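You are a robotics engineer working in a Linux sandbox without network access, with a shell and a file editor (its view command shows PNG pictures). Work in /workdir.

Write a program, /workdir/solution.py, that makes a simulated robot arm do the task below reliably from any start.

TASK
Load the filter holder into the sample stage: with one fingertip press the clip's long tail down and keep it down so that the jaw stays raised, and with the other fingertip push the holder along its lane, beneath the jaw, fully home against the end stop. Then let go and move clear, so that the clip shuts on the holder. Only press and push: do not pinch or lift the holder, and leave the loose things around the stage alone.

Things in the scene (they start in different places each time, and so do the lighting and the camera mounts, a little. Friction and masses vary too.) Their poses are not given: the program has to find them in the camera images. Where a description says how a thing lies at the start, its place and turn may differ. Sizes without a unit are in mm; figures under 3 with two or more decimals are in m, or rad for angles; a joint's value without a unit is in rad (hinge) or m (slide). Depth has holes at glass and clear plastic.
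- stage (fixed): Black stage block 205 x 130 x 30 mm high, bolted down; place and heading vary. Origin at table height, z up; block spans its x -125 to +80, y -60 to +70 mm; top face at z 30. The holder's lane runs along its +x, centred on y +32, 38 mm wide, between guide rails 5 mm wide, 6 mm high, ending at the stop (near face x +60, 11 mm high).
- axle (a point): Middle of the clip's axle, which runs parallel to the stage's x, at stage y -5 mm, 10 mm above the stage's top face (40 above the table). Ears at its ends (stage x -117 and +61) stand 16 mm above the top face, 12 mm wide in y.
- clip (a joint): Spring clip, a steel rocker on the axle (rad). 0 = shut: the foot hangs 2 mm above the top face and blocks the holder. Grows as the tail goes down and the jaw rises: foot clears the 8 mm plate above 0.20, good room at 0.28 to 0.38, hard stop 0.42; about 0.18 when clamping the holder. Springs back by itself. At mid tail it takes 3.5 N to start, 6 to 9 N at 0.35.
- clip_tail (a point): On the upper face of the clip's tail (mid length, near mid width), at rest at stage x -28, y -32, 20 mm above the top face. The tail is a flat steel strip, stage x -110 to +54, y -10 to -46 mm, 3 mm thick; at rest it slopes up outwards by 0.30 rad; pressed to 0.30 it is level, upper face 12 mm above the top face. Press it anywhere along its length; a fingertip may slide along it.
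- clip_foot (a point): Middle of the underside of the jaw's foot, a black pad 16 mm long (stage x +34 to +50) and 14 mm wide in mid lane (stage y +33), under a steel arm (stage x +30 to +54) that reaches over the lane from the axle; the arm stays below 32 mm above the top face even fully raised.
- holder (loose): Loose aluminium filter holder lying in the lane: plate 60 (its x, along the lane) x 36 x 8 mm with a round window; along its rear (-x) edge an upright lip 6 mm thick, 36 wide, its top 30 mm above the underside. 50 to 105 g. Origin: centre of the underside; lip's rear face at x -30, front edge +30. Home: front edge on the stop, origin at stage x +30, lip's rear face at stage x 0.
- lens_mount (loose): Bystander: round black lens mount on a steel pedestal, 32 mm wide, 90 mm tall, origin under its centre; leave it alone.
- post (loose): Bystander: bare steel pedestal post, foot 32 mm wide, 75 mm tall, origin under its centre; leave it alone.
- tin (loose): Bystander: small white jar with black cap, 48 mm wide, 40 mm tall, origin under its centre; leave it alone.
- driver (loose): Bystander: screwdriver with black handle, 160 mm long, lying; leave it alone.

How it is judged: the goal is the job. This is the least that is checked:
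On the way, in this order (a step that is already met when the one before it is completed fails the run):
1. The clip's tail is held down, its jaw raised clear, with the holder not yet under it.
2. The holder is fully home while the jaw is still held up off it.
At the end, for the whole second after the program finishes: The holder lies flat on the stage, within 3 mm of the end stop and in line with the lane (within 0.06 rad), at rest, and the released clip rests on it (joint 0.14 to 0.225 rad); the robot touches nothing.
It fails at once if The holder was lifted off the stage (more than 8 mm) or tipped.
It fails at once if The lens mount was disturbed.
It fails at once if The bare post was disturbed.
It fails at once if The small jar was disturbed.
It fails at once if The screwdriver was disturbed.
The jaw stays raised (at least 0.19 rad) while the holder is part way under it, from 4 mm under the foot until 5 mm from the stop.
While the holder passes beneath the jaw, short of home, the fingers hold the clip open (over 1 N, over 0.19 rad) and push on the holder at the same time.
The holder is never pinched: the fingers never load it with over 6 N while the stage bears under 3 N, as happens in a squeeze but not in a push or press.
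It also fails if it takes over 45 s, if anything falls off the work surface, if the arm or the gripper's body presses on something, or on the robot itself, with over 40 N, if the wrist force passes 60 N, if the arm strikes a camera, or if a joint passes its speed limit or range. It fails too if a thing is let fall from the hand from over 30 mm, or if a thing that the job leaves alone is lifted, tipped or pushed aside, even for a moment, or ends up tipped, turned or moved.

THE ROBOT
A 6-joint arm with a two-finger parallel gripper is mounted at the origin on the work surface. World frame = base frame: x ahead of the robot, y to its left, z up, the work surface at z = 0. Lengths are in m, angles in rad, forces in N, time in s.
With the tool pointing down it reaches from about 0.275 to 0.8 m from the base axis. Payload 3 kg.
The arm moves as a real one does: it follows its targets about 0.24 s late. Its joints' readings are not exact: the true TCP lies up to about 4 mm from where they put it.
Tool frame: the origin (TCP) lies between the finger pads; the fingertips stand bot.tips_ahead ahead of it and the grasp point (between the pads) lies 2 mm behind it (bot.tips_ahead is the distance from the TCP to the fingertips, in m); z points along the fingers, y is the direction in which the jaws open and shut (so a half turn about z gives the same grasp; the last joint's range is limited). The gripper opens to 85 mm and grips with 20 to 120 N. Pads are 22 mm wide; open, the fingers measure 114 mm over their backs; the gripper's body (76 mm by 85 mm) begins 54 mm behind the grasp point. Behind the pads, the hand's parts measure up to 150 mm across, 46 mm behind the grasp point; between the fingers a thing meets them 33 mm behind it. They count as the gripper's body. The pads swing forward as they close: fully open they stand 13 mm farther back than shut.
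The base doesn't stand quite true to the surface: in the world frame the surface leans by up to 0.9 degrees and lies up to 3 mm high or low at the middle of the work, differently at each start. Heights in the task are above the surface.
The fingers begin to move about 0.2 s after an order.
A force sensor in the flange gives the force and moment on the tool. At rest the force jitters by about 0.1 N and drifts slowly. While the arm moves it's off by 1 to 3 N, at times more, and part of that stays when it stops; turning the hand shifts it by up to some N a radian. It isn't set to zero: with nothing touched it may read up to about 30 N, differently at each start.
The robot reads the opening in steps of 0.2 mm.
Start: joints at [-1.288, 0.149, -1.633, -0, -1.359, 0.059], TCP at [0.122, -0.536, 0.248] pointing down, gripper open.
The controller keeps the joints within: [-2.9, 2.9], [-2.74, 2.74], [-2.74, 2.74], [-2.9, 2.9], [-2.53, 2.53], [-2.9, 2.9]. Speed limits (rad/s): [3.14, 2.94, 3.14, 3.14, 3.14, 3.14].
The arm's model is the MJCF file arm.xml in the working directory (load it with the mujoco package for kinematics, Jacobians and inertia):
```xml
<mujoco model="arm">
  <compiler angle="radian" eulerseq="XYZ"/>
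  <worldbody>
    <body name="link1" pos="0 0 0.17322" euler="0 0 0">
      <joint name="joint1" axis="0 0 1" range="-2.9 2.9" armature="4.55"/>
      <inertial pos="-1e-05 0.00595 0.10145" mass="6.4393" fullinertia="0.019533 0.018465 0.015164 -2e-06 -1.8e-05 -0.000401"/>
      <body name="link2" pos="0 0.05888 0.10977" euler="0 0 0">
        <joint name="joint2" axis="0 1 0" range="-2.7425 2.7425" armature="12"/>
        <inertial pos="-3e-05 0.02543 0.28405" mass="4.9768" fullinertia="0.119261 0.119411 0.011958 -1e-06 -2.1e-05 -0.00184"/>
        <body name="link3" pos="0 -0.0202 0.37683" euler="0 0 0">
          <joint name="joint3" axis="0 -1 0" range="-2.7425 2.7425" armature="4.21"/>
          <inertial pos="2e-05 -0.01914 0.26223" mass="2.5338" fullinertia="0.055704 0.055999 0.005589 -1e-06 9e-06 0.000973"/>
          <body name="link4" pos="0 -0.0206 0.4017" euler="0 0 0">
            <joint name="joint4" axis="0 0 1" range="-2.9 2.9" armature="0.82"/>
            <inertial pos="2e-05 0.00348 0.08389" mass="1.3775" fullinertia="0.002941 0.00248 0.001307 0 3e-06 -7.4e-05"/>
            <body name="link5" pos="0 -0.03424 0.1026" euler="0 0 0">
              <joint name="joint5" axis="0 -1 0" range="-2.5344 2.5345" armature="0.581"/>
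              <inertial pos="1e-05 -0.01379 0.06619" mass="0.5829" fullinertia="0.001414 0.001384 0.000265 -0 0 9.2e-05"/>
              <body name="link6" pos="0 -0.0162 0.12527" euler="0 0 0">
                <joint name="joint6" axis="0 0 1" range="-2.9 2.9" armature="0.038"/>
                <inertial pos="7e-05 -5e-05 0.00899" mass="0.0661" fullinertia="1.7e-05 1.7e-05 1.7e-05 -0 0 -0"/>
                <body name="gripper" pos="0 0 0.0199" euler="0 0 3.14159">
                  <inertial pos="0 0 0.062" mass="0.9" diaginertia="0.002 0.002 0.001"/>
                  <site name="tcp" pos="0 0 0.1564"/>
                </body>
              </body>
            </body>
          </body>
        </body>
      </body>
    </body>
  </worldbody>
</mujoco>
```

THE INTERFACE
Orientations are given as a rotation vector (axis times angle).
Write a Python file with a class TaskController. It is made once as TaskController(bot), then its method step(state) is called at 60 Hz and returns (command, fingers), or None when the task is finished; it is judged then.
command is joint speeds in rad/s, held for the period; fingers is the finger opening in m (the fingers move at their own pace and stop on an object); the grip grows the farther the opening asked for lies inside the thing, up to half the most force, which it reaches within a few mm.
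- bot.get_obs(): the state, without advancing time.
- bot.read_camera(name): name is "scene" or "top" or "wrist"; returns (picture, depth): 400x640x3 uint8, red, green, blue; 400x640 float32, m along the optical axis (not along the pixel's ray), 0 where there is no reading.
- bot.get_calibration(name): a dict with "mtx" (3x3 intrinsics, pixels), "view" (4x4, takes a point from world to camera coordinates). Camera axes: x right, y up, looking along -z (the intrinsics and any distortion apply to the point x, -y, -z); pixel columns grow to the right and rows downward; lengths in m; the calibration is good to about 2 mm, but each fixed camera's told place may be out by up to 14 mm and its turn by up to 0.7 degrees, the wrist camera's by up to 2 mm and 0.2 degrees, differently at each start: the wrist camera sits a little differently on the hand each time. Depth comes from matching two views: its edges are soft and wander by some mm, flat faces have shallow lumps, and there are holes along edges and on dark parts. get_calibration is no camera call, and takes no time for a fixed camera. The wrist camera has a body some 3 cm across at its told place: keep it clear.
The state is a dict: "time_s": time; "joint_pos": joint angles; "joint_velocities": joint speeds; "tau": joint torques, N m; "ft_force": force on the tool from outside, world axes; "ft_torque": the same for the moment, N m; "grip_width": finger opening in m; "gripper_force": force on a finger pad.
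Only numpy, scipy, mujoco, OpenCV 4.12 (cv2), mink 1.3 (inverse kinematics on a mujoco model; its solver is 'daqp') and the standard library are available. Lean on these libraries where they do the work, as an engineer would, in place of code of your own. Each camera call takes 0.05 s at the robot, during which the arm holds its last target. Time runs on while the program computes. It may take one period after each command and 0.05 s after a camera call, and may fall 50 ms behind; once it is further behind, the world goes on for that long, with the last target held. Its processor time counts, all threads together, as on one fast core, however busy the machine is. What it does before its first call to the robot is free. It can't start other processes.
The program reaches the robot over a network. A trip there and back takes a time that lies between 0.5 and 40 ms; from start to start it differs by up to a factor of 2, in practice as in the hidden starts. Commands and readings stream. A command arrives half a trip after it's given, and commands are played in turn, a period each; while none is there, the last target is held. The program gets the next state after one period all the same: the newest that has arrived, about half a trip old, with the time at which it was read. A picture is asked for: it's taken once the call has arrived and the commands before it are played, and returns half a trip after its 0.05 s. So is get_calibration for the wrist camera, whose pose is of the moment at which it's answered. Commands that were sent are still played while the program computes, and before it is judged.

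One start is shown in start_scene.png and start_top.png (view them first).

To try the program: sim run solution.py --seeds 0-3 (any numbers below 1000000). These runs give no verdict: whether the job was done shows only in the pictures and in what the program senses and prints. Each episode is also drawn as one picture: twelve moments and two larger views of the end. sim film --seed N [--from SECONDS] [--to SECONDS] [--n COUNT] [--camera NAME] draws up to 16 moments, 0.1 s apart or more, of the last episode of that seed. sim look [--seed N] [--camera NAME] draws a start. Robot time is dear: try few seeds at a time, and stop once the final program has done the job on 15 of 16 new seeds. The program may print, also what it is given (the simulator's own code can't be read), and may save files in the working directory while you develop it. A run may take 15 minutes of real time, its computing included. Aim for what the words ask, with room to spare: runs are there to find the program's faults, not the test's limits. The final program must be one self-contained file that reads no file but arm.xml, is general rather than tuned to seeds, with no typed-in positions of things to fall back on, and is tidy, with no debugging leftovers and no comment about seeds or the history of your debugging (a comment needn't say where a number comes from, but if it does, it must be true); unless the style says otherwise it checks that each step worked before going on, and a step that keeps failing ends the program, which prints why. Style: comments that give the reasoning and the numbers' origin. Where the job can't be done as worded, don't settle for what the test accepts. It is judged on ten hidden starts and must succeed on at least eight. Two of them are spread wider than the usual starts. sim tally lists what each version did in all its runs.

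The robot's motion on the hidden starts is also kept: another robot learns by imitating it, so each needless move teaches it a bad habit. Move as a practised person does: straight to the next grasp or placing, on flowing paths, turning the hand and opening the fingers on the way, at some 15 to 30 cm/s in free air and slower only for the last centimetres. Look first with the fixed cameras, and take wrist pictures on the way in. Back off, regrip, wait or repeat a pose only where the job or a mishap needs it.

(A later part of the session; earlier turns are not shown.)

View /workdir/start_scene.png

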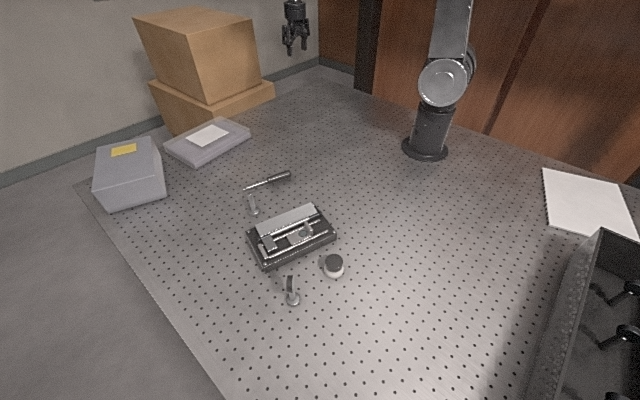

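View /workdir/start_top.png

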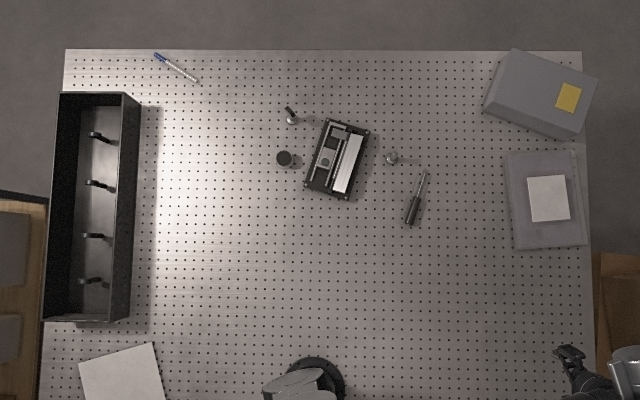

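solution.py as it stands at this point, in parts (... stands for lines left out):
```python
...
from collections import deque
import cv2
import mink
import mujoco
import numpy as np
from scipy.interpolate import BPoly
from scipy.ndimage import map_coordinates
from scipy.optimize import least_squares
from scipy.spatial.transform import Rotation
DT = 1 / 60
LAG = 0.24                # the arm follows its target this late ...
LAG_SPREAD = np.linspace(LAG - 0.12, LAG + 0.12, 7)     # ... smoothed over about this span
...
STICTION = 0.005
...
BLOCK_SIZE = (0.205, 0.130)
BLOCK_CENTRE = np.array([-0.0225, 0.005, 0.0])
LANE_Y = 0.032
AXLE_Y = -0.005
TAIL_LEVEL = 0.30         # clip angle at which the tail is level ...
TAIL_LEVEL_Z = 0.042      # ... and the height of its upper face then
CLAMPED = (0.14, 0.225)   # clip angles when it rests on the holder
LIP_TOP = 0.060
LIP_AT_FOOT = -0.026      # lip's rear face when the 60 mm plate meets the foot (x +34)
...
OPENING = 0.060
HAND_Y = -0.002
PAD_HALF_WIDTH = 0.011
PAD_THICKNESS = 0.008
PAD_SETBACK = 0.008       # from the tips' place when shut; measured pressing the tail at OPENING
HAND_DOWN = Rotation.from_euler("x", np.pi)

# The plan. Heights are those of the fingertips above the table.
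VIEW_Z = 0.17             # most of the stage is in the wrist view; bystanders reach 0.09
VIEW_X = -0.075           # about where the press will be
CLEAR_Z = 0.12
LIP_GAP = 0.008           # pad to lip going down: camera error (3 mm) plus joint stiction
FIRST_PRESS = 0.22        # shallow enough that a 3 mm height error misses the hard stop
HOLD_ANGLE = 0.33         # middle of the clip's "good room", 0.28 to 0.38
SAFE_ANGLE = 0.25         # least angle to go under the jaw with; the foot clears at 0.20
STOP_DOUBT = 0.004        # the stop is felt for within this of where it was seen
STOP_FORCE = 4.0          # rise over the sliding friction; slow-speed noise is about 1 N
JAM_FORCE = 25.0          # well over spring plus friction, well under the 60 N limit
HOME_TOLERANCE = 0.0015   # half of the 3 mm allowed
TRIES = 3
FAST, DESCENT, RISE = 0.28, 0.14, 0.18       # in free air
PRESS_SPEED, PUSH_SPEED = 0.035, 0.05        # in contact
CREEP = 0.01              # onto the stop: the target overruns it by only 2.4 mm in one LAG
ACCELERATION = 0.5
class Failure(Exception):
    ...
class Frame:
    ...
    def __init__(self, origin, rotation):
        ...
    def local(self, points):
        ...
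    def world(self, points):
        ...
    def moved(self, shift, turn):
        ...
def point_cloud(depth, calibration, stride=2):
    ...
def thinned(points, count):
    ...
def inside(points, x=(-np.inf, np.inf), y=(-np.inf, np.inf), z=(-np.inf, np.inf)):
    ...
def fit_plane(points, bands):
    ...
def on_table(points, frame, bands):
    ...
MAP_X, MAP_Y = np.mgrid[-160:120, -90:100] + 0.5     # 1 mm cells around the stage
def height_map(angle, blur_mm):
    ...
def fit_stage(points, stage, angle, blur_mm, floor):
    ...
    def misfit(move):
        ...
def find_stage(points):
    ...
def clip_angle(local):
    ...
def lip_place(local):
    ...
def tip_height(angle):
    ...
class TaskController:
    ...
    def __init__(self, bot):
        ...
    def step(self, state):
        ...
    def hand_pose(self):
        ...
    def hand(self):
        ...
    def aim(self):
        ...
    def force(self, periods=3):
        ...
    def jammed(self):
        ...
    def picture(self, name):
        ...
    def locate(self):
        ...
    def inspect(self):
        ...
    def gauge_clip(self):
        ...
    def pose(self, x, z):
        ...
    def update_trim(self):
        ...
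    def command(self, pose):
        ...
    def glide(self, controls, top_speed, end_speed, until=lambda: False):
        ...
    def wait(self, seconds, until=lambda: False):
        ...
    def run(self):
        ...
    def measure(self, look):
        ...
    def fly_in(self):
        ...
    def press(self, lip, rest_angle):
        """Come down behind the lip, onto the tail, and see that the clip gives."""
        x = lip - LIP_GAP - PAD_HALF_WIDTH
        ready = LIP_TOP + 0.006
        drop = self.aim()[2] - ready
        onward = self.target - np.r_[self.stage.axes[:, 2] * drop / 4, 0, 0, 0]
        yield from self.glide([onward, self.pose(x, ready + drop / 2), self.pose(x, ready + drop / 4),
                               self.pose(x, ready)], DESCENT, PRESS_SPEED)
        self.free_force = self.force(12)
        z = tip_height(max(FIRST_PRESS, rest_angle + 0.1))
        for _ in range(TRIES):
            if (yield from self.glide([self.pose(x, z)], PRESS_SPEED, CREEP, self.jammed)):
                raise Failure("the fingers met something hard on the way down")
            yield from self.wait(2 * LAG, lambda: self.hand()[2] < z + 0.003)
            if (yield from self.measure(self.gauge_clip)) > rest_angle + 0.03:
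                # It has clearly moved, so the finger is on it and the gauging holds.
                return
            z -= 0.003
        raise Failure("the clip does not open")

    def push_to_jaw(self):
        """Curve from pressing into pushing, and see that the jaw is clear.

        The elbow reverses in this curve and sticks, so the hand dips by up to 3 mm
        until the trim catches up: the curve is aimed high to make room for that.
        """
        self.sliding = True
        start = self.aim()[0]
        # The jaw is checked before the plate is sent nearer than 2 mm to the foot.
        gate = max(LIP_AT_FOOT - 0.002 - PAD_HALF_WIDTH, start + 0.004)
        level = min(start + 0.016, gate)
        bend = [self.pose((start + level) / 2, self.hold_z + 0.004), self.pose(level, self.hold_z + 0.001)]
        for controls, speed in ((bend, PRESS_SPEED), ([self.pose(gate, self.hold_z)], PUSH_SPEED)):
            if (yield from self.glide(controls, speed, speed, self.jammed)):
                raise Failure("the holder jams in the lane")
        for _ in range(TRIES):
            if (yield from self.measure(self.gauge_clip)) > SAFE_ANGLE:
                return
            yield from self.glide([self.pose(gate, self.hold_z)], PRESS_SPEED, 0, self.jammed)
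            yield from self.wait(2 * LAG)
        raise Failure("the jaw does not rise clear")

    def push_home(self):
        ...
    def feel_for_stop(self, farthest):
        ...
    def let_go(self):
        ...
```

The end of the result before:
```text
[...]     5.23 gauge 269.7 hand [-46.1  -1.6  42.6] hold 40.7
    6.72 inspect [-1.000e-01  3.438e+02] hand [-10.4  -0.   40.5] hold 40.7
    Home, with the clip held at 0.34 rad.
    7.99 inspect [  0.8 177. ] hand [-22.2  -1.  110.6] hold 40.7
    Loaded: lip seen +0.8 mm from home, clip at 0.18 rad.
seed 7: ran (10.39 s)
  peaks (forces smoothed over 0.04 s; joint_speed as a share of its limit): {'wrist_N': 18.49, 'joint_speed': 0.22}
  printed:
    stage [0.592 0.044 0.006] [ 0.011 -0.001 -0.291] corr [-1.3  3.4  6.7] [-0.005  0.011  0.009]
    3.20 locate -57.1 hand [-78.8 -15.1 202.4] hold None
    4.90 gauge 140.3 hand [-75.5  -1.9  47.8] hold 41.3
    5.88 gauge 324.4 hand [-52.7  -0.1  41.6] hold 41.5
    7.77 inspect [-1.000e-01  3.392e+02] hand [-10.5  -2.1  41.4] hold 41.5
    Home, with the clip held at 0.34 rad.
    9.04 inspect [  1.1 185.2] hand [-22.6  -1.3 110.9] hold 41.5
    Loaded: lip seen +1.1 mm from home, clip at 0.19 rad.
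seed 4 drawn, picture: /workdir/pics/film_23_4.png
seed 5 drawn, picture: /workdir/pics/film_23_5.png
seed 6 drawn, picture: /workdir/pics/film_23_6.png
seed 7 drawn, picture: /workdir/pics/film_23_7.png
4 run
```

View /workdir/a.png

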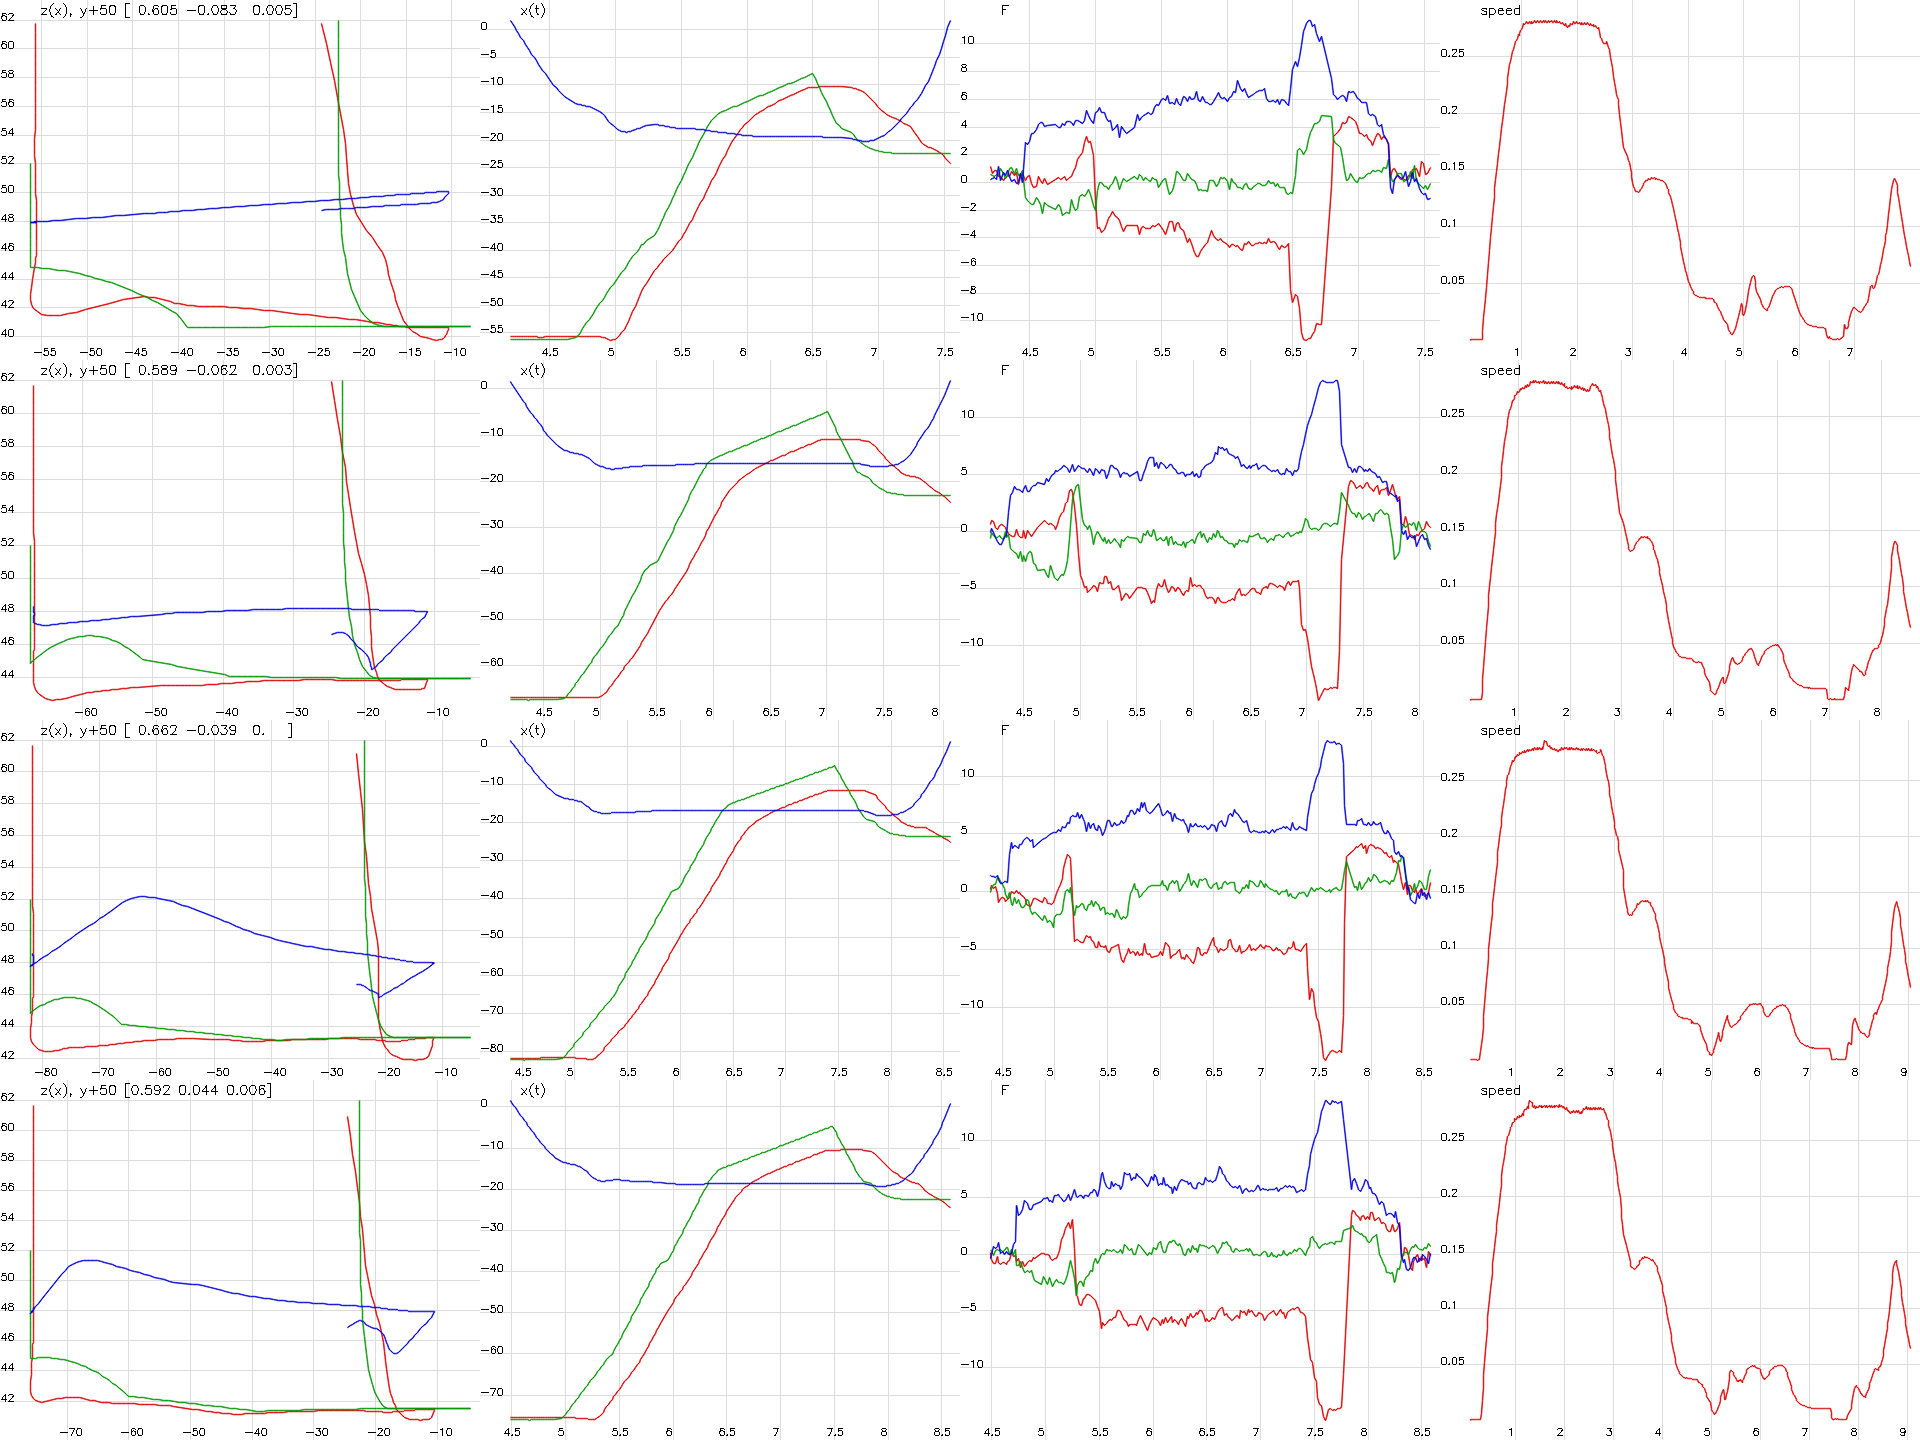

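```bash
cd /workdir; python3 - <<'E'
s=open('solution.py').read()
def rep(a,b):
    global s
    assert s.count(a)==1,a
    s=s.replace(a,b)
rep('''        # The jaw is checked before the plate is sent nearer than 2 mm to the foot.
        gate = max(LIP_AT_FOOT - 0.002 - PAD_HALF_WIDTH, start + 0.004)
        level = min(start + 0.016, gate)
''','''        level = start + RUN_UP / 2
''')
rep("self.hold_z + 0.004), self.pose(level, self.hold_z + 0.001)]","self.hold_z + 0.003), self.pose(level, self.hold_z + 0.0005)]")
s=s.replace("self.pose(gate,","self.pose(GATE_X,")
rep("x = lip - LIP_GAP - PAD_HALF_WIDTH","x = min(lip - LIP_GAP - PAD_HALF_WIDTH, GATE_X - RUN_UP)")
rep("FIRST_PRESS = 0.22 ","""GATE_X = LIP_AT_FOOT - 0.002 - PAD_HALF_WIDTH    # the jaw is checked 2 mm short of the foot
RUN_UP = 0.026            # least travel up to there: 0.6 s, for the press to settle
FIRST_PRESS = 0.22 """)
open('solution.py','w').write(s)
E
sim run solution.py --seeds 100-107
```

```text
seed 100: ran (10.21 s)
  peaks (forces smoothed over 0.04 s; joint_speed as a share of its limit): {'wrist_N': 18.17, 'joint_speed': 0.21}
  printed:
    Home, with the clip held at 0.33 rad.
    Loaded: lip seen +0.8 mm from home, clip at 0.18 rad.
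seed 101: ran (10.46 s, 0.13 s of it while the program computed)
  peaks (forces smoothed over 0.04 s; joint_speed as a share of its limit): {'wrist_N': 15.71, 'joint_speed': 0.21}
  printed:
    Home, with the clip held at 0.34 rad.
    Loaded: lip seen +0.9 mm from home, clip at 0.18 rad.
seed 102: ran (10.36 s, 0.05 s of it while the program computed)
  peaks (forces smoothed over 0.04 s; joint_speed as a share of its limit): {'wrist_N': 17.2, 'joint_speed': 0.23}
  printed:
    Home, with the clip held at 0.34 rad.
    Loaded: lip seen +0.6 mm from home, clip at 0.18 rad.
seed 103: ran (9.24 s)
  peaks (forces smoothed over 0.04 s; joint_speed as a share of its limit): {'wrist_N': 14.8, 'joint_speed': 0.2}
  printed:
    Home, with the clip held at 0.34 rad.
    Loaded: lip seen +0.9 mm from home, clip at 0.18 rad.
seed 104: ran (10.24 s)
  peaks (forces smoothed over 0.04 s; joint_speed as a share of its limit): {'wrist_N': 16.87, 'joint_speed': 0.22}
  printed:
    Home, with the clip held at 0.33 rad.
    Loaded: lip seen +0.4 mm from home, clip at 0.18 rad.
seed 105: ran (9.99 s)
  peaks (forces smoothed over 0.04 s; joint_speed as a share of its limit): {'wrist_N': 18.86, 'joint_speed': 0.22}
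  printed:
    Home, with the clip held at 0.33 rad.
    Loaded: lip seen +0.4 mm from home, clip at 0.18 rad.
seed 106: ran (9.91 s)
  peaks (forces smoothed over 0.04 s; joint_speed as a share of its limit): {'wrist_N': 20.02, 'joint_speed': 0.2}
  printed:
    Home, with the clip held at 0.35 rad.
    Loaded: lip seen +0.8 mm from home, clip at 0.19 rad.
seed 107: ran (9.77 s, 0.07 s of it while the program computed)
  peaks (forces smoothed over 0.04 s; joint_speed as a share of its limit): {'wrist_N': 19.23, 'joint_speed': 0.22}
  printed:
    Home, with the clip held at 0.34 rad.
    Loaded: lip seen +0.8 mm from home, clip at 0.18 rad.
seed 100 drawn, picture: /workdir/pics/film_31_100.png
seed 101 drawn, picture: /workdir/pics/film_31_101.png
seed 102 drawn, picture: /workdir/pics/film_31_102.png
seed 103 drawn, picture: /workdir/pics/film_31_103.png
seed 104 drawn, picture: /workdir/pics/film_31_104.png
seed 105 drawn, picture: /workdir/pics/film_31_105.png
seed 106 drawn, picture: /workdir/pics/film_31_106.png
seed 107 drawn, picture: /workdir/pics/film_31_107.png
8 run
```

```bash
cd /workdir; sim run solution.py --seeds 108-115; sim tally; sim film --seed 106 --from 4 --to 8.5 --n 12 --camera wrist
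```

```text
seed 108: ran (10.32 s, 0.07 s of it while the program computed)
  peaks (forces smoothed over 0.04 s; joint_speed as a share of its limit): {'wrist_N': 18.9, 'joint_speed': 0.22}
  printed:
    Home, with the clip held at 0.34 rad.
    Loaded: lip seen +0.4 mm from home, clip at 0.18 rad.
seed 109: ran (9.61 s)
  peaks (forces smoothed over 0.04 s; joint_speed as a share of its limit): {'wrist_N': 19.81, 'joint_speed': 0.23}
  printed:
    Home, with the clip held at 0.29 rad.
    Loaded: lip seen +0.3 mm from home, clip at 0.18 rad.
seed 110: ran (9.77 s)
  peaks (forces smoothed over 0.04 s; joint_speed as a share of its limit): {'wrist_N': 18.63, 'joint_speed': 0.21}
  printed:
    Home, with the clip held at 0.33 rad.
    Loaded: lip seen +1.0 mm from home, clip at 0.18 rad.
seed 111: ran (9.34 s)
  peaks (forces smoothed over 0.04 s; joint_speed as a share of its limit): {'wrist_N': 18.84, 'joint_speed': 0.21}
  printed:
    Home, with the clip held at 0.34 rad.
    Loaded: lip seen +0.4 mm from home, clip at 0.18 rad.
seed 112: ran (10.14 s)
  peaks (forces smoothed over 0.04 s; joint_speed as a share of its limit): {'wrist_N': 17.68, 'joint_speed': 0.23}
  printed:
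    Home, with the clip held at 0.33 rad.
    Loaded: lip seen +0.3 mm from home, clip at 0.19 rad.
seed 113: ran (9.74 s)
  peaks (forces smoothed over 0.04 s; joint_speed as a share of its limit): {'wrist_N': 18.89, 'joint_speed': 0.2}
  printed:
    Home, with the clip held at 0.35 rad.
    Loaded: lip seen +0.8 mm from home, clip at 0.18 rad.
seed 114: ran (9.31 s)
  peaks (forces smoothed over 0.04 s; joint_speed as a share of its limit): {'wrist_N': 17.83, 'joint_speed': 0.2}
  printed:
    Home, with the clip held at 0.34 rad.
    Loaded: lip seen +0.4 mm from home, clip at 0.18 rad.
seed 115: ran (10.37 s)
  peaks (forces smoothed over 0.04 s; joint_speed as a share of its limit): {'wrist_N': 16.93, 'joint_speed': 0.19}
  printed:
    Home, with the clip held at 0.36 rad.
    Loaded: lip seen +0.8 mm from home, clip at 0.18 rad.
seed 108 drawn, picture: /workdir/pics/film_39_108.png
seed 109 drawn, picture: /workdir/pics/film_39_109.png
seed 110 drawn, picture: /workdir/pics/film_39_110.png
seed 111 drawn, picture: /workdir/pics/film_39_111.png
seed 112 drawn, picture: /workdir/pics/film_39_112.png
seed 113 drawn, picture: /workdir/pics/film_39_113.png
seed 114 drawn, picture: /workdir/pics/film_39_114.png
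seed 115 drawn, picture: /workdir/pics/film_39_115.png
8 run
version 1, grab.py: 8 runs, on seeds 0-7; peak wrist force 0 N, highest fall 0 mm, largest shift of a thing to be left alone 0 mm
version 2, hover.py: 4 runs, on seeds 0-3; peak wrist force 1 N, highest fall 0 mm, largest shift of a thing to be left alone 0 mm
version 3, dbg.py: 3 runs, on seeds 0-2; peak wrist force 20 N, highest fall 0 mm, largest shift of a thing to be left alone 0 mm
version 4, dbg.py: 4 runs, on seeds 1-4; peak wrist force 20 N, highest fall 0 mm, largest shift of a thing to be left alone 0 mm
version 5, dbg.py: 4 runs, on seeds 4-7; peak wrist force 19 N, highest fall 0 mm, largest shift of a thing to be left alone 0 mm
version 6, solution.py as it stands: 16 runs, on seeds 100-115; peak wrist force 20 N, highest fall 0 mm, largest shift of a thing to be left alone 0 mm
picture: /workdir/pics/part_0_106.png
```

View /workdir/pics/part_0_106.png

```bash
cd /workdir; python3 -c "
import cv2,numpy as np
I=[cv2.imread('pics/film_%d_%d.png'%(31 if s<108 else 39,s))[675:1050,60:540] for s in range(100,116)]
cv2.imwrite('b.png',np.vstack([np.hstack(I[i:i+4]) for i in range(0,16,4)]))"; sed -n 20,75p solution.py; sed -n '/# ---- the steps/,$p' solution.py
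```

View /workdir/b.png

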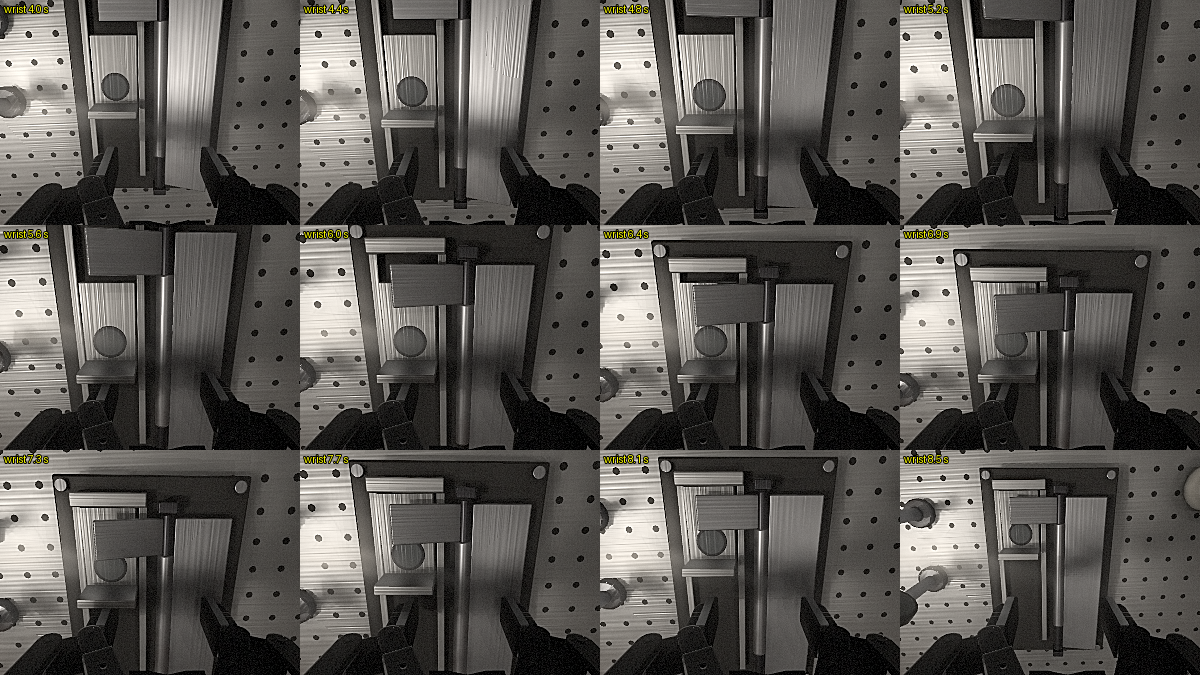

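```text
from scipy.optimize import least_squares
from scipy.spatial.transform import Rotation

DT = 1 / 60
LAG = 0.24                # the arm follows its target this late ...
LAG_SPREAD = np.linspace(LAG - 0.12, LAG + 0.12, 7)     # ... smoothed over about this span
# Under contact load the servos leave joint friction uncorrected: after a reversal
# the hand was measured to stay up to 5 mm off its target.
STICTION = 0.005

# The stage in its own frame, from the task's description.
BLOCK_SIZE = (0.205, 0.130)
BLOCK_CENTRE = np.array([-0.0225, 0.005, 0.0])
LANE_Y = 0.032
AXLE_Y = -0.005
TAIL_LEVEL = 0.30         # clip angle at which the tail is level ...
TAIL_LEVEL_Z = 0.042      # ... and the height of its upper face then
CLAMPED = (0.14, 0.225)   # clip angles when it rests on the holder
LIP_TOP = 0.060
LIP_AT_FOOT = -0.026      # lip's rear face when the 60 mm plate meets the foot (x +34)

# The hand. The pads' inner faces stand at stage y -32 (mid tail) and +28 (which
# centres the other pad, some 8 mm thick, in the lane).
OPENING = 0.060
HAND_Y = -0.002
PAD_HALF_WIDTH = 0.011
PAD_THICKNESS = 0.008
PAD_SETBACK = 0.008       # from the tips' place when shut; measured pressing the tail at OPENING
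HAND_DOWN = Rotation.from_euler("x", np.pi)

# The plan. Heights are those of the fingertips above the table.
VIEW_Z = 0.17             # most of the stage is in the wrist view; bystanders reach 0.09
VIEW_X = -0.075           # about where the press will be
CLEAR_Z = 0.12
LIP_GAP = 0.008           # pad to lip going down: camera error (3 mm) plus joint stiction
GATE_X = LIP_AT_FOOT - 0.002 - PAD_HALF_WIDTH    # the jaw is checked 2 mm short of the foot
RUN_UP = 0.026            # least travel up to there: 0.6 s, for the press to settle
FIRST_PRESS = 0.22        # shallow enough that a 3 mm height error misses the hard stop
HOLD_ANGLE = 0.33         # middle of the clip's "good room", 0.28 to 0.38
SAFE_ANGLE = 0.25         # least angle to go under the jaw with; the foot clears at 0.20
STOP_DOUBT = 0.004        # the stop is felt for within this of where it was seen
STOP_FORCE = 4.0          # rise over the sliding friction; slow-speed noise is about 1 N
JAM_FORCE = 25.0          # well over spring plus friction, well under the 60 N limit
HOME_TOLERANCE = 0.0015   # half of the 3 mm allowed
TRIES = 3

FAST, DESCENT, RISE = 0.28, 0.14, 0.18       # in free air
PRESS_SPEED, PUSH_SPEED = 0.035, 0.05        # in contact
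CREEP = 0.01              # onto the stop: the target overruns it by only 2.4 mm in one LAG
ACCELERATION = 0.5


class Failure(Exception):
    """A step could not be made to work."""


    # ---- the steps

    def run(self):
        try:
            self.commanded.update(self.measured.q)
            self.target = self.hand_pose()
            self.stage = yield from self.measure(lambda: find_stage(self.picture("top")))
            yield from self.fly_in()
            lip, angle = (yield from self.measure(self.locate)), 0.0
            for _ in range(TRIES):
                try:
                    yield from self.press(lip, angle)
                    yield from self.push_to_jaw()
                    yield from self.push_home()
                except Failure as mishap:
                    print(f"Letting go: {mishap}.")
                yield from self.let_go()
                lip, angle = yield from self.measure(self.inspect)
                if abs(lip) < 2 * HOME_TOLERANCE and CLAMPED[0] < angle < CLAMPED[1]:
                    print(f"Loaded: lip seen {1000 * lip:+.1f} mm from home, clip at {angle:.2f} rad.")
                    return
            raise Failure(f"after {TRIES} tries the holder is {-1000 * lip:.1f} mm from the stop "
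                          f"and the clip at {angle:.2f} rad")
        except Failure as reason:
            print(f"Giving up: {reason}.")

    def measure(self, look):
        """Take a look on the move; if it fails, stand still and look again."""
        for _ in range(TRIES - 1):
            try:
                return look()
            except Failure as reason:
                print(f"Looking again: {reason}.")
                yield from self.wait(2 * LAG)
        return look()

    def fly_in(self):
        """One arc, above every bystander, that ends going down over the stage."""
        view = self.pose(VIEW_X, VIEW_Z)
        above = self.pose(VIEW_X, VIEW_Z + 0.09)
        middle = (self.target + above) / 2
        # Bow outwards if the straight way would come near the 0.275 m inner reach.
        middle[:2] *= max(1, 0.42 / np.hypot(*middle[:2]))
        yield from self.glide([middle, above, above, view], FAST, DESCENT)

    def press(self, lip, rest_angle):
        """Come down behind the lip, onto the tail, and see that the clip gives."""
        x = min(lip - LIP_GAP - PAD_HALF_WIDTH, GATE_X - RUN_UP)
        ready = LIP_TOP + 0.006
        drop = self.aim()[2] - ready
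        onward = self.target - np.r_[self.stage.axes[:, 2] * drop / 4, 0, 0, 0]
        yield from self.glide([onward, self.pose(x, ready + drop / 2), self.pose(x, ready + drop / 4),
                               self.pose(x, ready)], DESCENT, PRESS_SPEED)
        self.free_force = self.force(12)
        z = tip_height(max(FIRST_PRESS, rest_angle + 0.1))
        for _ in range(TRIES):
            if (yield from self.glide([self.pose(x, z)], PRESS_SPEED, CREEP, self.jammed)):
                raise Failure("the fingers met something hard on the way down")
            yield from self.wait(2 * LAG, lambda: self.hand()[2] < z + 0.003)
            if (yield from self.measure(self.gauge_clip)) > rest_angle + 0.03:
                # It has clearly moved, so the finger is on it and the gauging holds.
                return
            z -= 0.003
        raise Failure("the clip does not open")

    def push_to_jaw(self):
        """Curve from pressing into pushing, and see that the jaw is clear.

        The elbow reverses in this curve and sticks, so the hand dips by up to 3 mm
        until the trim catches up: the curve is aimed high to make room for that.
        """
        self.sliding = True
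        start = self.aim()[0]
        level = start + RUN_UP / 2
        bend = [self.pose((start + level) / 2, self.hold_z + 0.003), self.pose(level, self.hold_z + 0.0005)]
        for controls, speed in ((bend, PRESS_SPEED), ([self.pose(GATE_X, self.hold_z)], PUSH_SPEED)):
            if (yield from self.glide(controls, speed, speed, self.jammed)):
                raise Failure("the holder jams in the lane")
        for _ in range(TRIES):
            if (yield from self.measure(self.gauge_clip)) > SAFE_ANGLE:
                return
            yield from self.glide([self.pose(GATE_X, self.hold_z)], PRESS_SPEED, 0, self.jammed)
            yield from self.wait(2 * LAG)
        raise Failure("the jaw does not rise clear")

    def push_home(self):
        """Push until the stop is felt, ease off, and see that the holder is home."""
        home = -PAD_HALF_WIDTH
        for _ in range(TRIES):
            near = home - STOP_DOUBT
            bend = [self.pose((self.aim()[0] + near) / 2, self.hold_z), self.pose(near, self.hold_z)]
            if not (yield from self.glide(bend, PUSH_SPEED, CREEP, self.jammed)):
                yield from self.feel_for_stop(home + STOP_DOUBT + STICTION + CREEP * LAG)
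            # The target has run ahead of the hand: take it back at once to cut the force.
            touched = self.hand()[0]
            self.speed = PUSH_SPEED
            back = self.pose(touched - STICTION - 0.002, self.hold_z)
            yield from self.glide([back], PUSH_SPEED, PRESS_SPEED)
            lip, angle = yield from self.measure(self.inspect)
            if lip > -HOME_TOLERANCE:
                print(f"Home, with the clip held at {angle:.2f} rad.")
                return
            print(f"Pushing again: the holder is {-1000 * lip:.1f} mm short.")
            home = touched - lip
        raise Failure("the holder stays short of the stop")

    def feel_for_stop(self, farthest):
        """Creep on until the force against the push rises over the tail's sliding friction."""
        friction = self.force(20)[0]
        yield from self.glide([self.pose(farthest, self.hold_z)], CREEP, CREEP,
                              lambda: friction - self.force()[0] > STOP_FORCE or self.jammed())

    def let_go(self):
        """Leave the lip before rising, or the pad's friction would lift the holder."""
        self.sliding = False
        x, _, z = self.aim()
        x -= STICTION
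        yield from self.glide([self.pose(x, z), self.pose(x, z + 0.012)], PRESS_SPEED, PRESS_SPEED)
        yield from self.glide([self.pose(x, CLEAR_Z)], RISE, 0)
```

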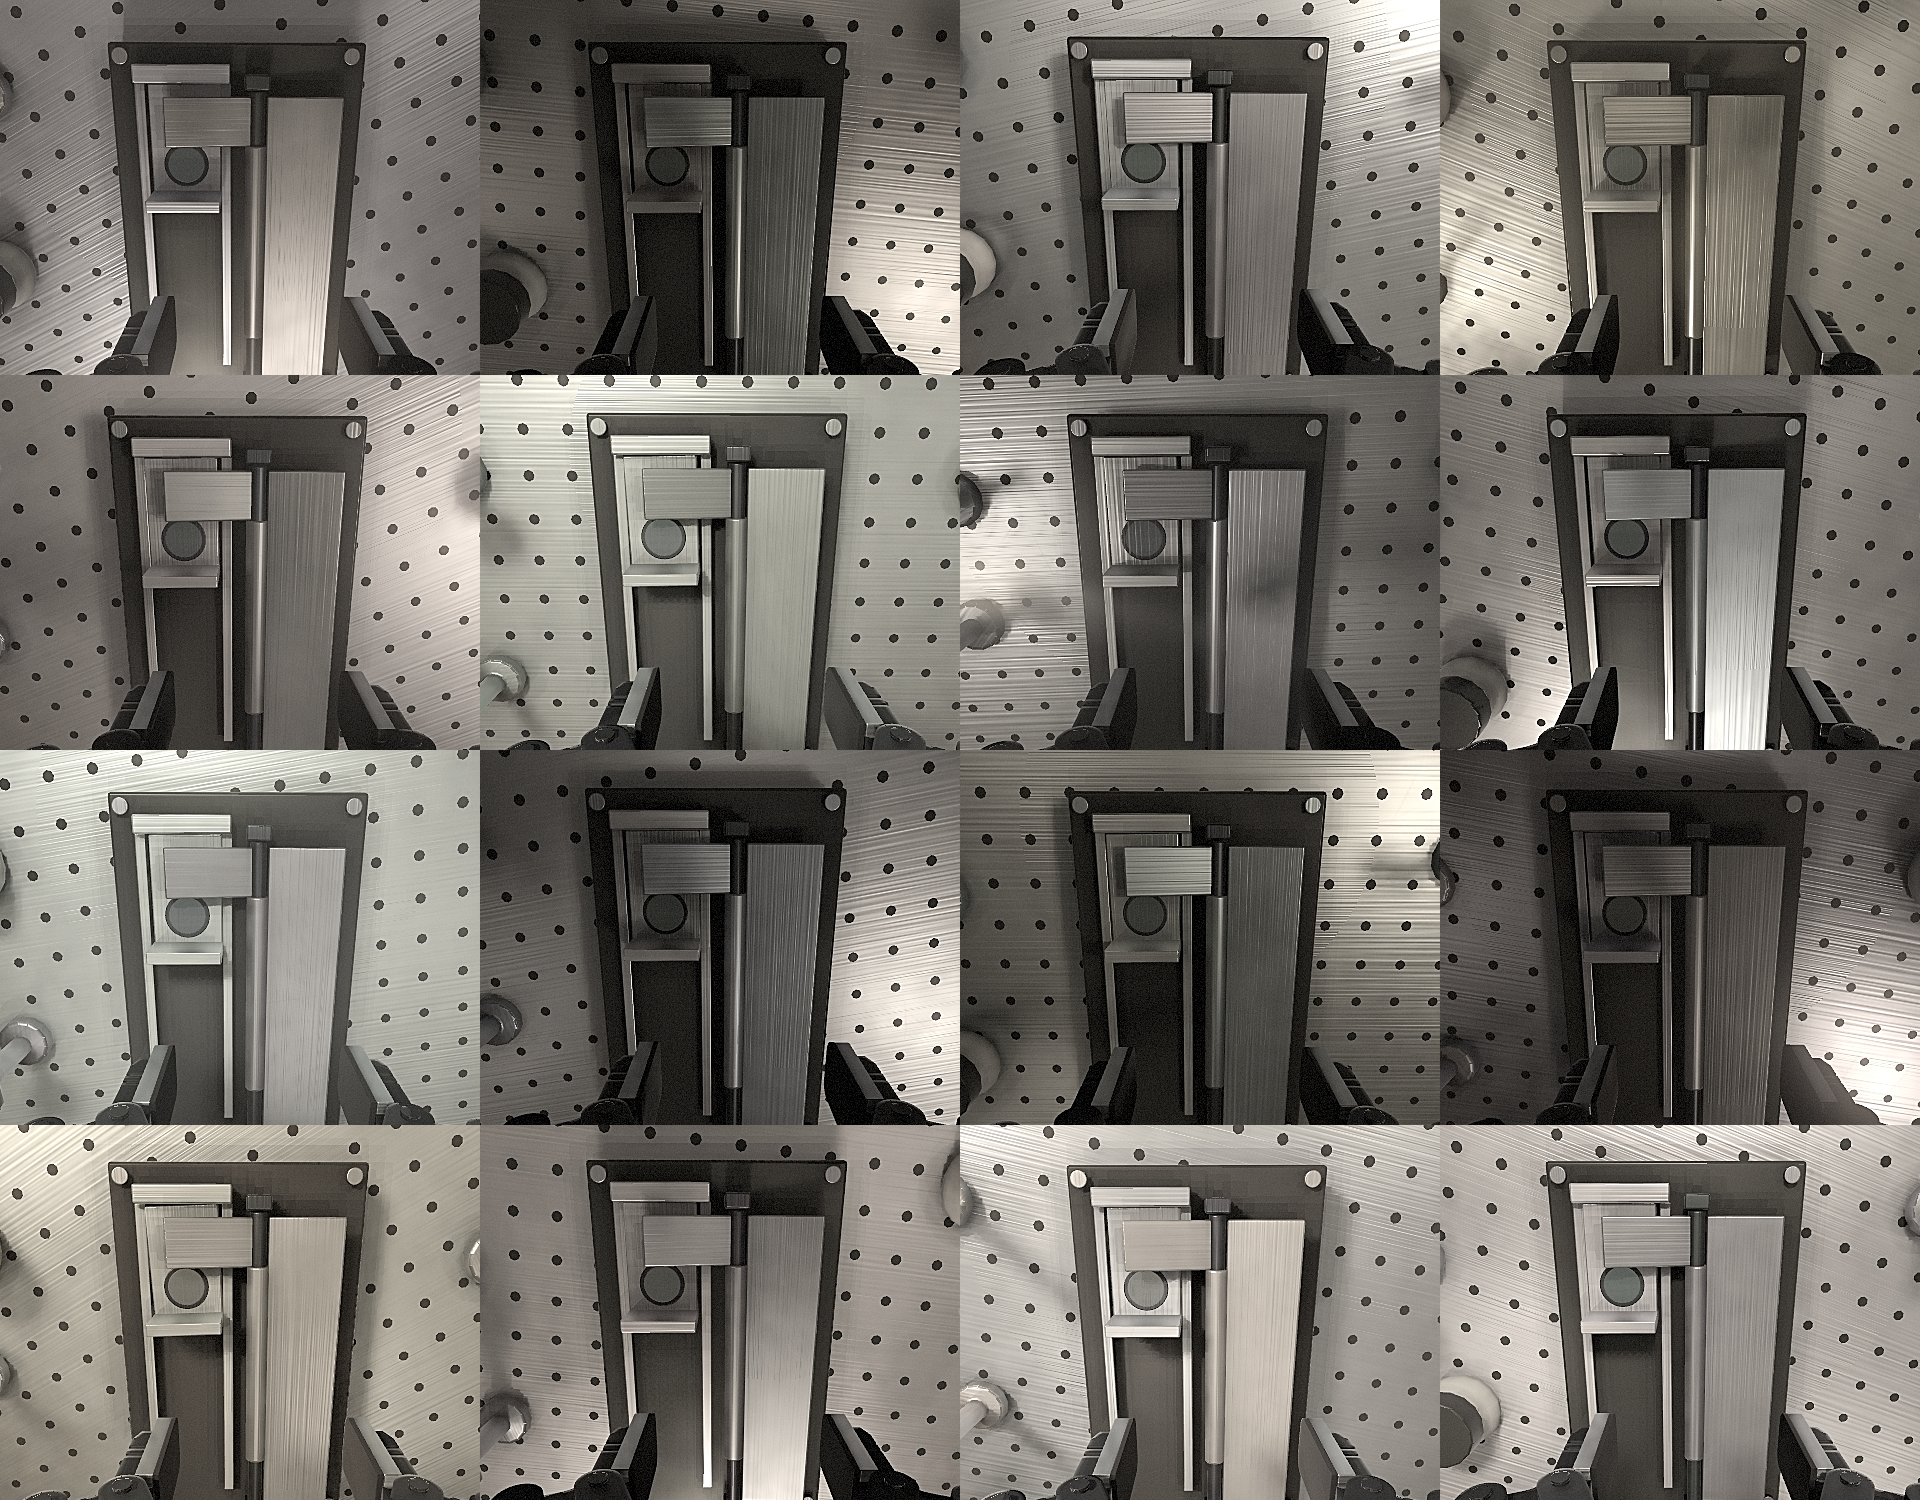

